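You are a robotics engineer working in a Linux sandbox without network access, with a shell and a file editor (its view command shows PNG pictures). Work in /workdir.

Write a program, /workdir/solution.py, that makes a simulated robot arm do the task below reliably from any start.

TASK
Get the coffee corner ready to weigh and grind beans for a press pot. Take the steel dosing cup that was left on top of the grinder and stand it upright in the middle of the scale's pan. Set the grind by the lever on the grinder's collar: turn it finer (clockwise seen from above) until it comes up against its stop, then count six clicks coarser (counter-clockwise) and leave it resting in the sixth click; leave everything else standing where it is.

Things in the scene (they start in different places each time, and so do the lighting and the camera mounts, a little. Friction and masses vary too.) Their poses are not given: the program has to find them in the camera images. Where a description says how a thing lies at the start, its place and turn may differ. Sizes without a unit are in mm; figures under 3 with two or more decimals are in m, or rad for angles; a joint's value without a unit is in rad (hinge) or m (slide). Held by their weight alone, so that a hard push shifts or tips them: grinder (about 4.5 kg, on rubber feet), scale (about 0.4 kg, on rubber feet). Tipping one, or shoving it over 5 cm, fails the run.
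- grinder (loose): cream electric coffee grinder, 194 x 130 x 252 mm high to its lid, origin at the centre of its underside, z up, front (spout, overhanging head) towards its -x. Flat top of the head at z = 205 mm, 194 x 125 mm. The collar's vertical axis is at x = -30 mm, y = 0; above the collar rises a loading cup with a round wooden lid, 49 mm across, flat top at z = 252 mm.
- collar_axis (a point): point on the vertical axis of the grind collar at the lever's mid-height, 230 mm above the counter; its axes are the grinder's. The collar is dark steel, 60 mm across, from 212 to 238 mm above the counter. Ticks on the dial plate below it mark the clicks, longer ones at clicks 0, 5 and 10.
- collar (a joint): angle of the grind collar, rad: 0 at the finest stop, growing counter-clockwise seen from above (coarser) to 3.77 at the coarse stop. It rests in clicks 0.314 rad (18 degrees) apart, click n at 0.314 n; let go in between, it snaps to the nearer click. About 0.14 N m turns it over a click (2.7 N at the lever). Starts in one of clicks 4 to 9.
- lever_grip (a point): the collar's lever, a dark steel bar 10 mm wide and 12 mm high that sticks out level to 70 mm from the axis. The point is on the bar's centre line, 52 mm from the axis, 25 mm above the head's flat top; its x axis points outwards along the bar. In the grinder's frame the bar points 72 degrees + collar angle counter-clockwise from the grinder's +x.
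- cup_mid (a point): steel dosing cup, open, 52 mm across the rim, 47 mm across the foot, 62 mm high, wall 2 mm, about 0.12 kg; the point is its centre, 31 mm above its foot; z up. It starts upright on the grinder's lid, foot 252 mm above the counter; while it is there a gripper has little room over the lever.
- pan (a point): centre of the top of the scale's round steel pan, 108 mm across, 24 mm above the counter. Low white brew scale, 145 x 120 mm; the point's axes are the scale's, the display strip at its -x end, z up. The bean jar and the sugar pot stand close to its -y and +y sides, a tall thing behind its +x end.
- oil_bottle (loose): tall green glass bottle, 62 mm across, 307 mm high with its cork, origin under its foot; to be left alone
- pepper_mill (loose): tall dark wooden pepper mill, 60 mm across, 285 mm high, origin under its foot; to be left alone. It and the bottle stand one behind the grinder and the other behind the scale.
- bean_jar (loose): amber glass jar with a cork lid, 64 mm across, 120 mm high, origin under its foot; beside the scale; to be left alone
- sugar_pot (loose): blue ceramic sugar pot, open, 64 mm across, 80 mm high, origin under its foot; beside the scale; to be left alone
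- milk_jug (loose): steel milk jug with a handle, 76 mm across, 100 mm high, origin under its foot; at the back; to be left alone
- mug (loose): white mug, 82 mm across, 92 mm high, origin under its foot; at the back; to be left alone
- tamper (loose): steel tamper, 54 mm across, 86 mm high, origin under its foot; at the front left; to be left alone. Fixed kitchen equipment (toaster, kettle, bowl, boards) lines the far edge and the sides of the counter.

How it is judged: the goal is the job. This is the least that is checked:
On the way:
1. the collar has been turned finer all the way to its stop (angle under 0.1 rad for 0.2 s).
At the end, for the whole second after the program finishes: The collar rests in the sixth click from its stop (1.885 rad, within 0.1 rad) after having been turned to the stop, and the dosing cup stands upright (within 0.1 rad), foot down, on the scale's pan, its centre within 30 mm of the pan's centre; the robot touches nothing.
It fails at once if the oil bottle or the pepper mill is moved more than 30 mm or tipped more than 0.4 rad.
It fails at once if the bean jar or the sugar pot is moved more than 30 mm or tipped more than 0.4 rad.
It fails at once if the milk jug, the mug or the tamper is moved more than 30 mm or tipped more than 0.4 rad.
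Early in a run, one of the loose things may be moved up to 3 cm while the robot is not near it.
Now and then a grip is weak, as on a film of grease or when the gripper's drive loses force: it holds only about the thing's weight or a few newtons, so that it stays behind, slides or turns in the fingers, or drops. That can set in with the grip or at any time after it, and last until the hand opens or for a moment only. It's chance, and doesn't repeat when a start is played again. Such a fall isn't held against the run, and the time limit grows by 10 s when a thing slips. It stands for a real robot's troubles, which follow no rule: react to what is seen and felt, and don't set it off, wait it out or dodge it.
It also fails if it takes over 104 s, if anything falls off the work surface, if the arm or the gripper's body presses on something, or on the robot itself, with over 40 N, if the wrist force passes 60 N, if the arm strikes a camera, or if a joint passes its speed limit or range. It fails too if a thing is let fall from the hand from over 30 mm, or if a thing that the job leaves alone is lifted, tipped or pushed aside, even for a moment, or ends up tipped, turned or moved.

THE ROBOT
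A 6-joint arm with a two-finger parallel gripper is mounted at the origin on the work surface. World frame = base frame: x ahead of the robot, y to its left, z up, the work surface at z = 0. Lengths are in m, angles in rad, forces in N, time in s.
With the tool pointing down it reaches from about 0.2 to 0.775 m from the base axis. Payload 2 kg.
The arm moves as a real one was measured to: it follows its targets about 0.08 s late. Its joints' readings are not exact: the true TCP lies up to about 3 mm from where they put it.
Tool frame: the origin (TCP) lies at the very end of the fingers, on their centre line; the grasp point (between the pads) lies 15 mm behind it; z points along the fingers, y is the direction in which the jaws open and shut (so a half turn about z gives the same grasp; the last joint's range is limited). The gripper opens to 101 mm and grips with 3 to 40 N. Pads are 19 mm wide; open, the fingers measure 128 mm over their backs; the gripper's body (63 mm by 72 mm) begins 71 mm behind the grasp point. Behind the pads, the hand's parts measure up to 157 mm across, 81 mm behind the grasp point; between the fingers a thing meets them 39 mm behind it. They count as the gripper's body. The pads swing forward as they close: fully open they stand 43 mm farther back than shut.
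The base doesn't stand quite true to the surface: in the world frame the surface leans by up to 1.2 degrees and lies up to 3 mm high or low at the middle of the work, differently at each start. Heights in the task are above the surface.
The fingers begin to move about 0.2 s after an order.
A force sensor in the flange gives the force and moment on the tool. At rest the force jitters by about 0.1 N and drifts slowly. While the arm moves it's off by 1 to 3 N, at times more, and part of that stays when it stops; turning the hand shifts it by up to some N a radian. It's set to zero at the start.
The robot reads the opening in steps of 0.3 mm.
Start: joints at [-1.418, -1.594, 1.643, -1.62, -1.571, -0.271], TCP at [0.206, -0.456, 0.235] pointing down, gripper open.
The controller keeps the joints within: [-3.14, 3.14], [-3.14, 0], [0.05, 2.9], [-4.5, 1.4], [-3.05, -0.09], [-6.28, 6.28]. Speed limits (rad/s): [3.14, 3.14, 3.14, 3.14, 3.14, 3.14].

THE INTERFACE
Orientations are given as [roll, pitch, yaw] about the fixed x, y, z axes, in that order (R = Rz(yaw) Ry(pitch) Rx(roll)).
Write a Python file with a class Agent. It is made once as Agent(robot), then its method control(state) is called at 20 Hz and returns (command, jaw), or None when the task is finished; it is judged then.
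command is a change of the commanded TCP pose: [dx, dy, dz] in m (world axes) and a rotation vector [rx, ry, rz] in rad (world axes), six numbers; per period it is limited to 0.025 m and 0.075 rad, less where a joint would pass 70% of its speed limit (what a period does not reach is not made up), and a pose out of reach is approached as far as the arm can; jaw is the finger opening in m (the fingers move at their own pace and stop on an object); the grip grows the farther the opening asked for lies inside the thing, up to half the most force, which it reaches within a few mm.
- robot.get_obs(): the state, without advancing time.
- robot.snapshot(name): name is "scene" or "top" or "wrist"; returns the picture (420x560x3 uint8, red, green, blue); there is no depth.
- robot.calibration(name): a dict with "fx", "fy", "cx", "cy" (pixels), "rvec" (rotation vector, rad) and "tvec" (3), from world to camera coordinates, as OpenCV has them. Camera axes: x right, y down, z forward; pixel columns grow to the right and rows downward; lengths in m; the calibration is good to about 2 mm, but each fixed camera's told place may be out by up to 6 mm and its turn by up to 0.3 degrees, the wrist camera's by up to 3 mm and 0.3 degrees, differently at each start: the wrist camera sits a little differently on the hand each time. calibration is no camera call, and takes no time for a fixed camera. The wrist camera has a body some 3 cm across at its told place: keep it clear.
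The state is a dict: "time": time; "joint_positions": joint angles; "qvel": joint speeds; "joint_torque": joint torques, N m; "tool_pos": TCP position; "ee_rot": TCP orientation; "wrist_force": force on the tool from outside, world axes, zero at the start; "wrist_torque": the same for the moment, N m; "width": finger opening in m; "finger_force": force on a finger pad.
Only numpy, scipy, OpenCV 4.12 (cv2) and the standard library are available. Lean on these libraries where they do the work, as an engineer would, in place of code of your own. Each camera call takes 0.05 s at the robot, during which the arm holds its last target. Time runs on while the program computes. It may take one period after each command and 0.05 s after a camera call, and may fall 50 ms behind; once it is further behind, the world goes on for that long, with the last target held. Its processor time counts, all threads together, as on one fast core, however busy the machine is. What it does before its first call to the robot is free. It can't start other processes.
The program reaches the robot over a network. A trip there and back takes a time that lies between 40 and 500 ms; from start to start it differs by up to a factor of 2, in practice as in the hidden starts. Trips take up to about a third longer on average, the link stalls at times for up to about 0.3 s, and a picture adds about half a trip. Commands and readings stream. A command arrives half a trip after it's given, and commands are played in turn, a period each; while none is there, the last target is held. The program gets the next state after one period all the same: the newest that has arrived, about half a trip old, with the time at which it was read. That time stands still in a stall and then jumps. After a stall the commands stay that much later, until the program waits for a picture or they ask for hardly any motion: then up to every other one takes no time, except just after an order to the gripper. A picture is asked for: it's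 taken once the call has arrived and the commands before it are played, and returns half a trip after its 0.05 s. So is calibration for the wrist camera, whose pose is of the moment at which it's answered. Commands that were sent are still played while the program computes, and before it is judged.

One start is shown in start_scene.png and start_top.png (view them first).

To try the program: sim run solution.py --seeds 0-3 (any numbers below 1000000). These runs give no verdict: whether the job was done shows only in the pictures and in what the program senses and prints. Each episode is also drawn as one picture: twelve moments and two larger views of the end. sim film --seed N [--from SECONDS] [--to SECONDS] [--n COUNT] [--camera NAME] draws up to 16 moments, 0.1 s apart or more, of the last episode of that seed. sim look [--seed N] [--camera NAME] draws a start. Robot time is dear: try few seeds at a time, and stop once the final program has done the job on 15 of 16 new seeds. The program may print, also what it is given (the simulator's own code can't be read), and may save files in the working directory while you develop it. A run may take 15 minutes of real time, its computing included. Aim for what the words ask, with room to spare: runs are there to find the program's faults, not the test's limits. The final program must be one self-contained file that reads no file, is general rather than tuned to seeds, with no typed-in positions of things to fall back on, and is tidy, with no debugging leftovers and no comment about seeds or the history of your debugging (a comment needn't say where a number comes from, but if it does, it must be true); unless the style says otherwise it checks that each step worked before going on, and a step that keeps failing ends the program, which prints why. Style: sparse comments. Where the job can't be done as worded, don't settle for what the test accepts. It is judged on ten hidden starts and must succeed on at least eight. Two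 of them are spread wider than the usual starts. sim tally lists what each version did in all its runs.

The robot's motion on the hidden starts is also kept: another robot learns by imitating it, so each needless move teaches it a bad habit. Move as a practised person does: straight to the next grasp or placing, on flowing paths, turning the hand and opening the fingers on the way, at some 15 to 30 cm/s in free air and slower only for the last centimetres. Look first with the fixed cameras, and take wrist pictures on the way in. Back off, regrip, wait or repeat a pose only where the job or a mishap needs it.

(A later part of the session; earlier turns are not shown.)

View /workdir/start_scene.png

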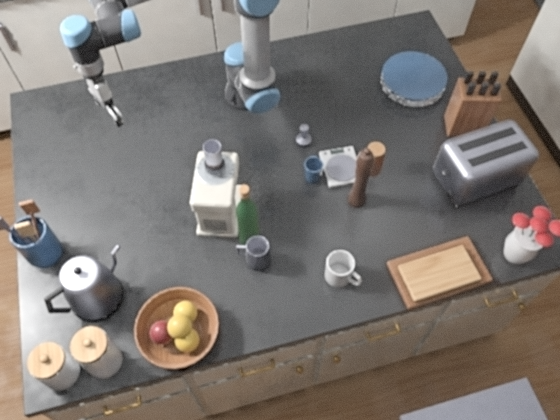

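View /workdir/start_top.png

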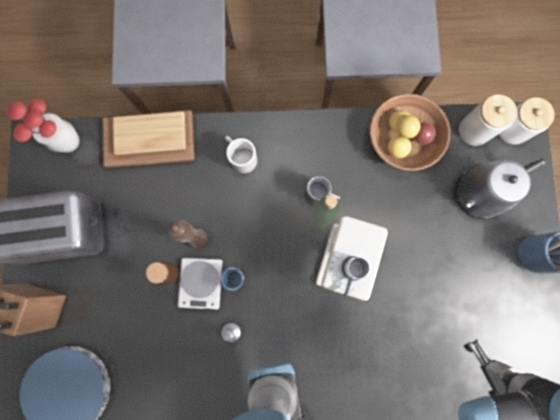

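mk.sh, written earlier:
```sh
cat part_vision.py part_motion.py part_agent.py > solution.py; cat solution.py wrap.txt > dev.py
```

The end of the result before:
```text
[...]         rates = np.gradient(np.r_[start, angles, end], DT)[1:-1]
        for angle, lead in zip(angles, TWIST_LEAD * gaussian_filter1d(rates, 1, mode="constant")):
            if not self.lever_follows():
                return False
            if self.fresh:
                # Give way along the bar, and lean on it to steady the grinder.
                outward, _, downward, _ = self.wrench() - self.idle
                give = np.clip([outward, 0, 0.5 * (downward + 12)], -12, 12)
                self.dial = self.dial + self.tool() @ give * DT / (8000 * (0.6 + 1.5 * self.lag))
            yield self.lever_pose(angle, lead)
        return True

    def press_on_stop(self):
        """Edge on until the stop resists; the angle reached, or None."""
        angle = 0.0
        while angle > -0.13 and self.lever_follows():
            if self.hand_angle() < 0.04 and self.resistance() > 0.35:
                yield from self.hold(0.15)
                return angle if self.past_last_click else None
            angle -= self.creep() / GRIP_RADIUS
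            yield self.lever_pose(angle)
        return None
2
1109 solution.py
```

```bash
cd /workdir; mv d/r21770818.pkl d/k13.pkl; python3 - <<'E'
from lib import *
np.set_printoptions(precision=2,suppress=True,linewidth=170)
L,P=pickle.load(open('d/r21761475.pkl','rb'))
save('b',grid([cv2.resize(p[1][90:310,110:370],None,fx=2.2,fy=2.2,interpolation=cv2.INTER_CUBIC) for p in P[-4:]],4))
for l in L[-75::2]: print('%.2f'%l[0]['time'],l[3],'yaw %.1f z %.1f'%((np.degrees(l[0]['ee_rot'][2])-42.3-72)%360,l[0]['tool_pos'][2]*1e3),l[4]-L[-1][4],'w %.1f ff %.1f'%(l[0]['width']*1e3,l[0]['finger_force']))
E
```

View /workdir/pics/b.png

View /workdir/pics/film_43_15.png

```text
37.47 set_grind/turn yaw 56.6 z 223.1 [ 0.29 -2.36 -8.62  0.38] w 9.1 ff 21.8
37.56 set_grind/turn yaw 58.4 z 223.0 [-0.57 -0.03 -8.26  0.45] w 9.1 ff 23.1
37.67 set_grind/turn yaw 60.6 z 223.0 [-1.4   2.33 -7.87  0.5 ] w 9.1 ff 24.9
37.77 set_grind/turn yaw 62.6 z 222.9 [-2.09  4.51 -7.79  0.56] w 9.1 ff 26.7
37.84 set_grind/turn yaw 64.1 z 222.9 [-2.48  6.   -8.12  0.62] w 9.1 ff 28.1
37.96 set_grind/turn yaw 66.5 z 222.8 [-3.24  8.23 -8.02  0.71] w 9.1 ff 30.3
38.07 set_grind/turn yaw 68.6 z 223.2 [-0.63 -5.27 -9.05  0.28] w 9.1 ff 20.8
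38.17 set_grind/turn yaw 70.6 z 223.2 [ -0.78  -5.37 -10.4    0.27] w 9.1 ff 20.5
38.27 set_grind/turn yaw 72.6 z 223.2 [ -1.05  -4.08 -10.33   0.29] w 9.1 ff 20.7
38.37 set_grind/turn yaw 74.6 z 223.1 [ -1.49  -1.61 -10.25   0.36] w 9.1 ff 21.7
38.45 set_grind/turn yaw 76.3 z 223.1 [ -1.78   0.34 -10.9    0.42] w 9.1 ff 23.0
38.57 set_grind/turn yaw 78.7 z 223.1 [ -2.06   2.9  -11.31   0.51] w 9.1 ff 24.9
38.67 set_grind/turn yaw 80.7 z 223.0 [ -2.33   5.11 -12.     0.56] w 9.1 ff 26.6
38.76 set_grind/turn yaw 82.5 z 223.0 [ -2.48   6.99 -11.85   0.62] w 9.1 ff 28.3
38.87 set_grind/turn yaw 84.7 z 222.9 [-3.65  4.39 -9.22  0.61] w 9.1 ff 28.2
38.97 set_grind/turn yaw 86.7 z 223.3 [-2.57 -5.01 -9.72  0.27] w 9.1 ff 20.6
39.06 set_grind/turn yaw 88.5 z 223.3 [ -2.76  -5.11 -10.79   0.24] w 9.1 ff 20.5
39.17 set_grind/turn yaw 90.7 z 223.3 [ -2.87  -3.58 -11.84   0.28] w 9.1 ff 20.9
39.26 set_grind/turn yaw 92.5 z 223.3 [ -2.87  -1.26 -12.     0.36] w 9.1 ff 21.8
39.37 set_grind/turn yaw 94.7 z 223.3 [ -2.65   1.4  -13.89   0.45] w 9.1 ff 23.4
39.46 set_grind/turn yaw 96.5 z 223.2 [ -2.58   3.48 -14.64   0.47] w 9.1 ff 24.8
39.55 set_grind/turn yaw 98.4 z 223.2 [ -2.51   5.59 -15.84   0.53] w 9.1 ff 26.3
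39.66 set_grind/turn yaw 100.6 z 223.2 [ -2.5    7.93 -16.37   0.6 ] w 9.1 ff 28.2
39.77 set_grind/turn yaw 102.7 z 223.3 [ -3.08  -6.55 -15.35   0.29] w 9.1 ff 21.4
39.85 set_grind/turn yaw 104.4 z 223.4 [ -3.75  -4.97 -12.51   0.23] w 9.1 ff 20.7
39.97 set_grind/turn yaw 106.6 z 223.5 [ -3.82  -4.64 -12.57   0.19] w 9.1 ff 20.6
40.07 set_grind/turn yaw 107.9 z 223.5 [ -3.63  -2.09 -13.9    0.18] w 9.1 ff 20.7
40.16 set_grind/hold yaw 108.4 z 223.4 [ -3.14   0.76 -14.57   0.08] w 9.1 ff 20.8
40.27 set_grind/hold yaw 108.5 z 223.4 [ -2.58   3.04 -16.13  -0.01] w 9.1 ff 21.0
40.34 set_grind/hold yaw 108.5 z 223.4 [ -2.16   4.3  -16.72  -0.09] w 9.1 ff 21.1
40.47 set_grind/follow yaw 108.2 z 223.4 [ -1.79   5.12 -17.09  -0.17] w 9.1 ff 21.2
40.56 set_grind/follow yaw 108.2 z 223.4 [ -1.7    5.17 -16.52  -0.18] w 9.1 ff 21.2
40.67 set_grind/follow yaw 108.1 z 222.3 [ 0.06 -0.03 -0.99 -0.01] w 18.2 ff 0.0
40.77 set_grind/follow yaw 108.1 z 222.6 [ 0.01 -0.04 -0.39  0.  ] w 29.5 ff 0.0
40.87 set_grind/follow yaw 108.1 z 226.5 [ 0.09 -0.    0.1   0.  ] w 30.1 ff 0.0
40.97 set_grind/follow yaw 108.1 z 236.0 [-0.01 -0.01 -0.48 -0.01] w 30.1 ff 0.0
41.07 set_grind/follow yaw 108.1 z 250.5 [0.   0.02 0.31 0.01] w 30.1 ff 0.0
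41.17  yaw 108.1 z 265.2 [0. 0. 0. 0.] w 30.1 ff 0.0
```

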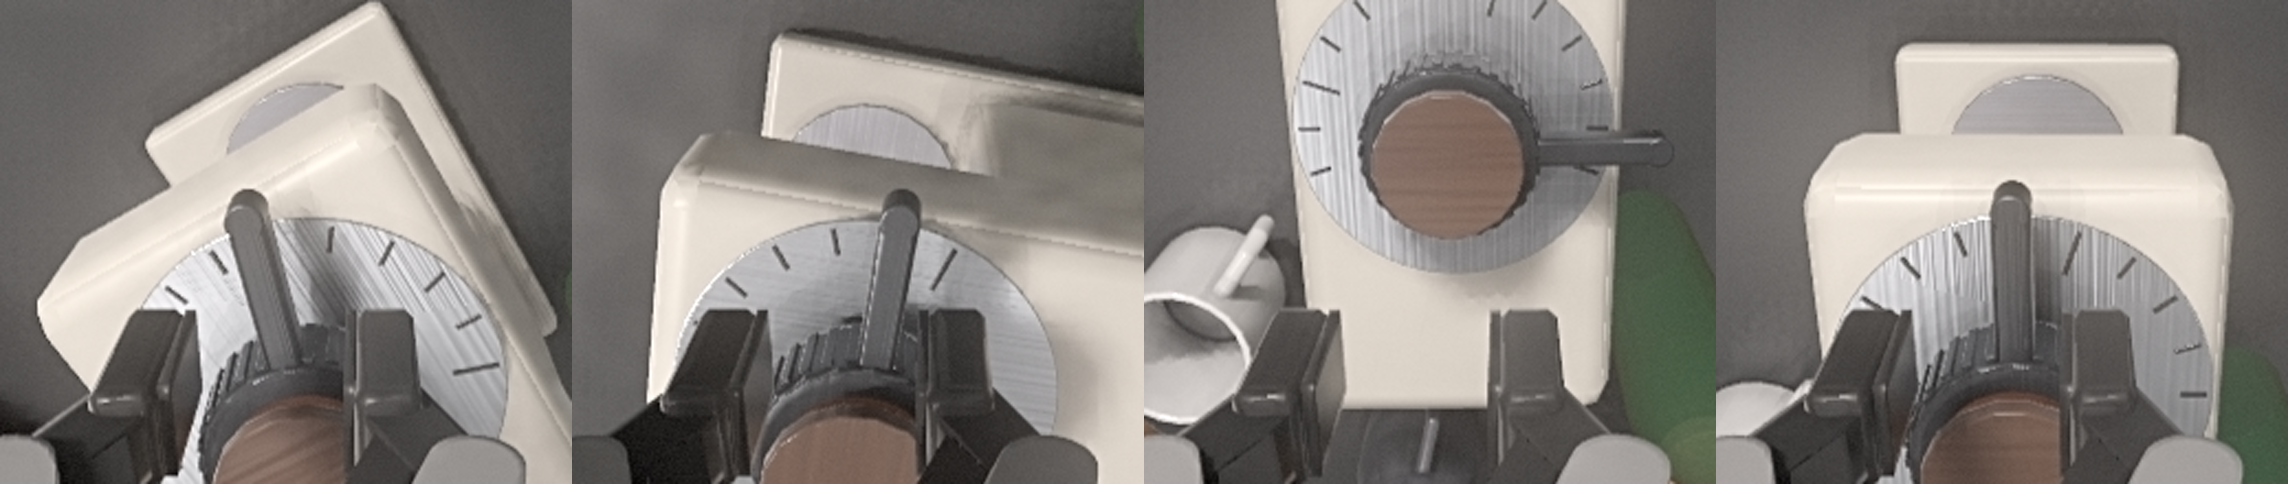

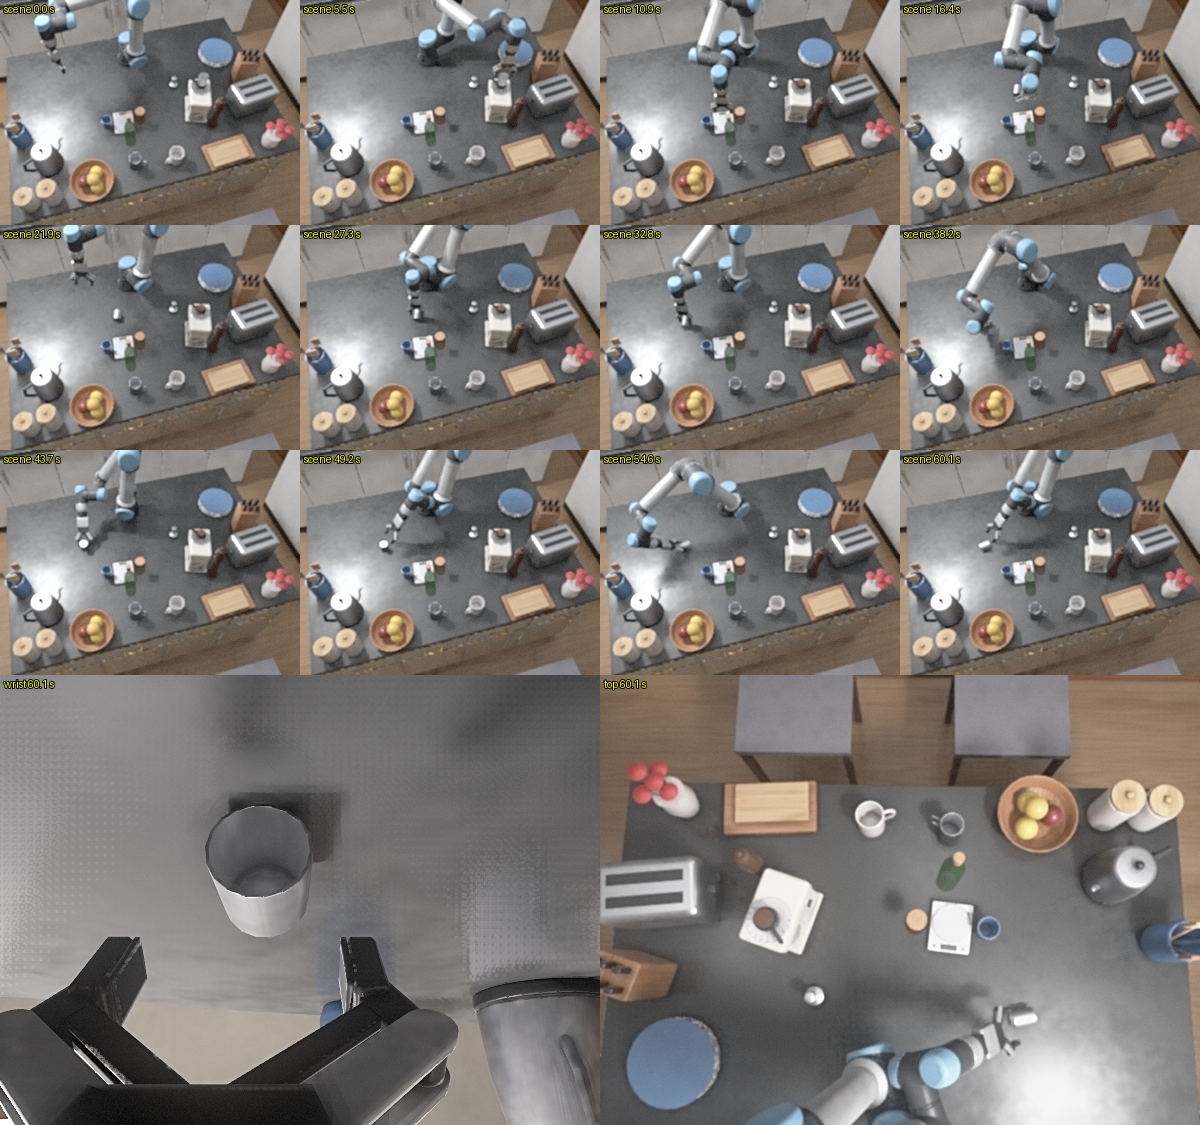

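```bash
cd /workdir; python3 - <<'E'
def rep(s,a,b):
    assert s.count(a)==1,(s.count(a),a)
    return s.replace(a,b)
s=open('part_motion.py').read()
a=s.index("def timed");b=s.index("def hand_spheres")
s=s[:a]+'''def paced(path, lengths, bends, speed, accel):
    """One point of the path per period, from rest to rest."""
    along = np.r_[0, np.cumsum(lengths)]
    caps = np.r_[0, np.minimum(speed ** 2, 1.5 * accel / (bends + 1e-9)), 0]
    speeds = np.sqrt(np.min(caps + 2 * accel * abs(along[:, None] - along), axis=1))
    times = np.r_[0, np.cumsum(2 * lengths / (speeds[1:] + speeds[:-1]))]
    points = make_interp_spline(times, path, k=1)(np.minimum(np.arange(0, times[-1] + 2.5 * DT, DT), times[-1]))
    return gaussian_filter1d(points, 1.0, axis=0, mode="nearest", radius=2)


def timed(path, speed):
    """One pose per period, slower wherever the hand's turn or a joint would be too fast."""
    steps = np.diff(path, axis=0) * [1, 1, 1, 0.23, 0.23]
    lengths = np.linalg.norm(steps, axis=1) + 1e-9
    bends = np.linalg.norm(np.diff(steps / lengths[:, None], axis=0), axis=1) / lengths[1:]
    arm = arm_layout(path)
    joints = np.c_[np.unwrap(arm.bearing), np.unwrap(arm.bearing) - path[:, 3], arm.elbow]
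    lengths = np.maximum(lengths, abs(np.diff(joints, axis=0)).max(axis=1) * speed / 1.7)
    return paced(path, lengths, bends, speed, 0.6)


'''+s[b:]
s=rep(s,'''def arm_spheres(tcp, pointing):
    """For each tool pose: centres on the wrist and forearm, centres on the upper arm, reach to spare."""
    wrist = tcp - 0.333 * pointing
''','''def arm_layout(poses):
    pointing = attitude(poses).apply(up(1))
    wrist = poses[:, :3] - 0.333 * pointing
''')
s=rep(s,'''    return np.stack(lower, axis=1), np.stack(upper, axis=1), np.minimum(0.815 - span[:, 0], radius - 0.2)''',
'''    return Arm(np.stack(lower, axis=1), np.stack(upper, axis=1), bearing, 2 * np.arcsin(rise[:, 0] / 0.41),
               np.minimum(0.815 - span[:, 0], radius - 0.28))''')
s=rep(s,"    lower, upper, reach = arm_spheres(poses[:, :3], tools[:, :, 2])\n","    lower, upper, _, _, reach = arm_layout(poses)\n")
open('part_motion.py','w').write(s)

s=open('part_vision.py').read()
s=rep(s,"import BSpline","import BSpline, make_interp_spline")
s=rep(s,'''Cup = namedtuple("Cup", "centre axis")
''','''Cup = namedtuple("Cup", "centre axis")
# Points along the wrist and forearm, points along the upper arm, base and elbow angles, reach to spare.
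Arm = namedtuple("Arm", "lower upper bearing elbow reach")
''')
s=rep(s,"along = np.linspace(0.040, 0.064, 13)","along = np.linspace(0.042, 0.066, 13)")
s=rep(s,"[-0.003, 0, 0.003, -0.0095, -0.008, 0.008, 0.0095]","[-0.0035, 0, 0.0035, -0.008, -0.0065, 0.0065, 0.008]")
s=rep(s,"np.clip(flanks - bar, -0.3, 0.5)","np.clip(flanks - bar, -0.3, 0.8)")
open('part_vision.py','w').write(s)

s=open('part_agent.py').read()
s=rep(s,'''        arc = np.outer(np.linspace(start, end, 60), [GRIP_RADIUS, 0, 0, 0, 0])
        angles = timed(arc, TURN_RATE * GRIP_RADIUS, 0.07)[:, 0] / GRIP_RADIUS
''','''        arc = np.linspace(start, end, 60)
        angles = paced(arc, abs(np.diff(arc)) + 1e-9, np.zeros(len(arc) - 2), TURN_RATE, 1.2)
''')
s=rep(s,"abs(wrap(self.collar, CLICK)) > 0.08","abs(wrap(self.collar, CLICK)) > 0.1")
s=rep(s,'''        awkward = np.maximum(abs(np.linalg.norm(spots[:, :2], axis=1) - 0.46) - 0.05, 0)
''','''        awkward = np.maximum(abs(np.linalg.norm(spots[:, :2], axis=1) - 0.46) - 0.05, 0)
        awkward += 0.5 * np.maximum(abs(spots[:, 1]) - 0.2, 0)
''')
s=rep(s,"return (yield from self.look_at(goal)) if near(place, 0.05) else None","return (yield from self.look_for_upright(goal, 0.0)) if near(place, 0.05) else None")
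s=rep(s,'''            print("The cup has slipped from the fingers.")
        elif upright and (yield from self.cup_on_pan()):
            return resting_cup(self.pan, up(1))
        found =''','''            print("The cup has slipped from the fingers.")
            return (yield from self.look_for_upright(goal, 0.06))
        if upright:
            if (yield from self.cup_on_pan()):
                return resting_cup(self.pan, up(1))
            return (yield from self.look_for_upright(goal, 0.09))
        found =''')
s=rep(s,'''        if found is not None and cup.axis[2] < -0.9:
            # Just laid down, the cup's open end is known better than a picture shows it.
            laid = (attitude(place) * attitude(pick).inv()).apply(cup.axis)
            if found.axis @ laid < -0.7:
                return Cup(found.centre, found.axis * [-1, -1, 1])
''','''        laid = (attitude(place) * attitude(pick).inv()).apply(cup.axis)
        if found is not None and cup.axis[2] < -0.9 and abs(found.axis[2]) < 0.5 and found.axis @ laid < -0.7:
            # Just laid down, the cup's open end is known better than a picture shows it.
            return Cup(found.centre, found.axis * [-1, -1, 1])
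''')
s=rep(s,"        return (yield from self.look_at(self.floor_under(cup.centre), rise))\n","        return (yield from self.look_for_upright(self.floor_under(cup.centre), rise))\n")
s=rep(s,'''    def plan_righting''','''    def look_for_upright(self, floor, rise):
        """A cup that has toppled may have rolled anywhere, so that is left to the fixed cameras."""
        cup = yield from self.look_at(floor, rise, 0.45)
        return cup if cup is not None and cup.axis[2] > 0.9 else None

    def plan_righting''')
s=rep(s,"def look_at(self, floor, rise=0.0):","def look_at(self, floor, rise=0.0, least_clearness=0.36):")
s=rep(s,"clearness > 0.34 else None","clearness > least_clearness else None")
s=rep(s,'''        pick = picks[np.argmax(np.minimum(gaps, 0.015) - 0.002 * abs(picks[:, 3] - self.pose[3]) - 0.02 * abs(picks[:, 4]))]
        if gaps.max() < 0.002:
            raise Failure("there is no room for the hand round the cup")
''','''        if gaps.max() < 0.002:
            raise Failure("there is no room for the hand round the cup")
        effort = 0.002 * abs(picks[:, 3] - self.pose[3]) + 0.02 * abs(picks[:, 4])
        pick = picks[np.argmax(np.where(gaps < 0.002, -1, np.minimum(gaps, 0.015) - effort))]
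''')
s=rep(s,'''        marks = [view.sample(cv2.GaussianBlur(abs(detail(view.image)), (0, 0), 2.5), points) for view in self.first_views]''','''        marks = [view.sample(cv2.GaussianBlur(abs(detail(view.image)), (0, 0), 2.5), points)
                 for view in self.first_views]''')
s=rep(s,'''        self.collar = None
        self.clutter = []
''','''        self.collar = None
        self.clutter = []
        self.fresh = False
''')
open('part_agent.py','w').write(s)
E
sh mk.sh; python3 t6.py; python3 t7.py
cat > t8.py <<'E'
from lib import *
exec(open('solution.py').read())
def mk(p):
    K=p[2];return View(p[1],dict(fx=K[0,0],fy=K[1,1],cx=K[0,2],cy=K[1,2]),p[3],p[4])
for f in sorted(glob.glob('d/r*.pkl')):
  L,P=pickle.load(open(f,'rb'));g=find_box(mk(P[0]),grinder_pattern,HEAD_Z);d,h=find_dial(mk(P[2]),g[0]+AXIS_X*unit(g[1])+up(.002),g[1]);o=[]
  for p in P[2:]:
    if p[0]=='wrist' and p[5]['tool_pos'][2]>.25:
      v=mk(p);r=find_dial(v,d,h);a=r and find_collar_angle(v,*r);o.append(a and round(float(a/CLICK),2))
  print(o,end=' ')
E
python3 t8.py
```

```text
334 0 [0.006 0.028]
[[0.064 0.032 0.021 0.038 0.    0.007]
 [0.112 0.038 0.022 0.041 0.    0.034]
 [0.134 0.048 0.025 0.056 0.    0.07 ]
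 [0.196 0.054 0.038 0.076 0.35  0.07 ]]
[[0.355 0.33  0.282]
 [0.356 0.33  0.283]
 [0.356 0.331 0.287]
 [0.356 0.405 0.438]]
{'ok': 32, 'look': 14, 'in': 9, 'plan': 11, 'carry': 8, 'shift': 13}
{'ok': 76, 'look': 11, 'shift': 13, 'plan': 3, 'in': 1, 'carry': 1}
{'shift': 13, 'ok': 67, 'look': 14, 'plan': 8, 'carry': 1, 'in': 3}
[3.94, 4.0, 6.06] [9.0, 9.03, 5.97] [3.97, 4.0, 6.03] [3.97, 4.0, 6.03] [3.97, 4.0, 6.03] [3.97, 3.97, 4.0, 6.0] [7.08, 7.08, 7.06, 6.06] [7.0, 7.03, 6.0] [4.97, 5.0, 6.03] [8.06, 8.03, 6.03] [4.92, 4.97, 6.0, 5.97] [9.06, 9.03, 5.97] [6.03, 6.03, 6.03] [7.0, 6.97, 5.0, None, 0.78, 5.97]
```

```bash
cd /workdir; python3 - <<'E'
def rep(s,a,b):
    assert s.count(a)==1,(s.count(a),a)
    return s.replace(a,b)
s=open('part_motion.py').read()
s=rep(s,"np.maximum(radii - bulge, np.minimum(radii, 0.33)) / radii","np.maximum(radii - bulge, 0.35) / radii")
open('part_motion.py','w').write(s)
s=open('part_agent.py').read()
s=rep(s,'''            click = yield from self.read_click()
            if from_stop and click == WANTED_CLICK:
                return
''','''            angle = yield from self.read_collar()
            if from_stop and abs(angle - WANTED_CLICK * CLICK) < 0.01:
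                return
''')
s=rep(s,"            angle = click * CLICK\n","")
s=rep(s,"    def read_click(self):\n",'''    def read_collar(self):
        """The collar's angle: that of its click if it is seen resting in one."""
''')
s=rep(s,'''        if self.collar is None or abs(wrap(self.collar, CLICK)) > 0.1:
            raise Failure("the lever cannot be seen resting in a click")
        return round(self.collar / CLICK)
''','''        if self.collar is None:
            raise Failure("the lever cannot be made out")
        off_click = wrap(self.collar, CLICK)
        return self.collar - off_click if abs(off_click) < 0.06 else self.collar
''')
s=rep(s,'''pose_at(floor + up(z) - 0.02 * unit(yaw), yaw)
                           for z in (0.13, 0.2, 0.28, 0.35) for yaw in yaws])''','''pose_at(floor + up(z) - back * unit(yaw), yaw)
                           for back in (0.02, 0.055) for z in (0.13, 0.2, 0.28, 0.35) for yaw in yaws])''')
s=rep(s,"        best = np.argmax(merit)\n","        best = np.argmax(merit - 0.3 * np.linalg.norm((hovers[:, :3] - floor)[:, :2], axis=1))\n")
open('part_agent.py','w').write(s)
E
sh mk.sh; python3 t6.py | head -3; python3 t7.py
for x in "0.2 15" "0.12 16"; do set -- $x; (cat dev.py drop.txt; echo "DROP_AT=$1") > devdrop.py; sim run devdrop.py --seeds $2 | sed 's/np.float64//g; s/array//g' | cut -c1-170; done
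```

```text
334 0 [0.007 0.036]
[[0.064 0.032 0.021 0.038 0.    0.007]
 [0.112 0.038 0.022 0.041 0.    0.034]
{'ok': 34, 'look': 11, 'in': 9, 'plan': 11, 'carry': 8, 'shift': 14}
{'ok': 80, 'look': 7, 'shift': 13, 'plan': 3, 'in': 1, 'carry': 1}
{'shift': 16, 'ok': 69, 'look': 10, 'plan': 7, 'carry': 1, 'in': 3}
seed 15: ran (23.67 s, 0.6 s of it while the program computed)
  peaks (forces smoothed over 0.04 s; joint_speed as a share of its limit): {'wrist_N': 12.79, 'joint_speed': 0.42}
  printed:
    dial True [0.501  0.319  0.2117] -18.74 9.03 mount [0. 0. 0.]
    find_rim (([0.5035, 0.3195, 0.3187]), 0.7643693089485168)
    The cup has slipped from the fingers.
    find_pan (([ 0.5182, -0.1573,  0.0209]), (-0.11234494934849185))
    find_cup (Cup(centre=([ 0.5394, -0.131 ,  0.0467]), axis=([0.0871, 0.9954, 0.04  ])), (0.42800238927730544))
    find_cup (Cup(centre=([ 0.332 , -0.1635,  0.0297]), axis=([0., 0., 1.])), (0.6640172688007139))
    find_pan (([ 0.5158, -0.1567,  0.0199]), (-0.11462716029149743))
    find_rim (([ 0.4871, -0.1479,  0.196 ]), 0.599317193031311)
    find_pan (([ 0.5156, -0.1558,  0.0208]), (-0.11346771703691746))
    find_rim (([ 0.5141, -0.1613,  0.0828]), 0.6479711532592773)
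    Done: the cup stands on the pan and the lever rests in the sixth click.
    /workdir/d/r21816112.pkl lag 0.25
seed 15 drawn, picture: /workdir/pics/film_44_15.png
1 run
seed 16: ran (87.04 s, 2.24 s of it while the program computed)
  peaks (forces smoothed over 0.04 s; joint_speed as a share of its limit): {'wrist_N': 19.57, 'joint_speed': 0.45}
  printed:
    dial True [ 0.5194 -0.2807  0.2147] 21.78 3.92 mount [0. 0. 0.]
    find_rim (([ 0.5209, -0.2802,  0.3217]), 0.7301928997039795)
    The cup has slipped from the fingers.
    find_cup (Cup(centre=([ 0.2815, -0.085 ,  0.0407]), axis=([ 0.,  0., -1.])), (0.5661996488965994))
    find_cup (Cup(centre=([ 0.426 , -0.0915,  0.0264]), axis=([ 0.1563, -0.9869,  0.04  ])), (0.5524275999281852))
    find_cup (Cup(centre=([ 0.426 , -0.09  ,  0.0324]), axis=([ 0.2077, -0.9774,  0.04  ])), (0.6344397176613411))
    find_cup (Cup(centre=([ 0.428 , -0.0905,  0.0304]), axis=([ 0.2077, -0.9774,  0.04  ])), (0.6001429556519793))
    find_cup (Cup(centre=([ 0.4305, -0.0905,  0.0284]), axis=([ 0.2248, -0.9736,  0.04  ])), (0.6196310572563777))
    find_cup (Cup(centre=([ 0.4315, -0.0895,  0.0304]), axis=([ 0.2586, -0.9652,  0.04  ])), (0.6113620857831323))
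    find_cup (Cup(centre=([ 0.434 , -0.0905,  0.0264]), axis=([ 0.2754, -0.9605,  0.04  ])), (0.6467926588499663))
    find_cup (Cup(centre=([ 0.434 , -0.0885,  0.0324]), axis=([ 0.3088, -0.9503,  0.04  ])), (0.6206123076767214))
    Stopped: the cup could not be stood on the pan.
    /workdir/d/r21838706.pkl lag 0.32
seed 16 drawn, picture: /workdir/pics/film_45_16.png
1 run
```

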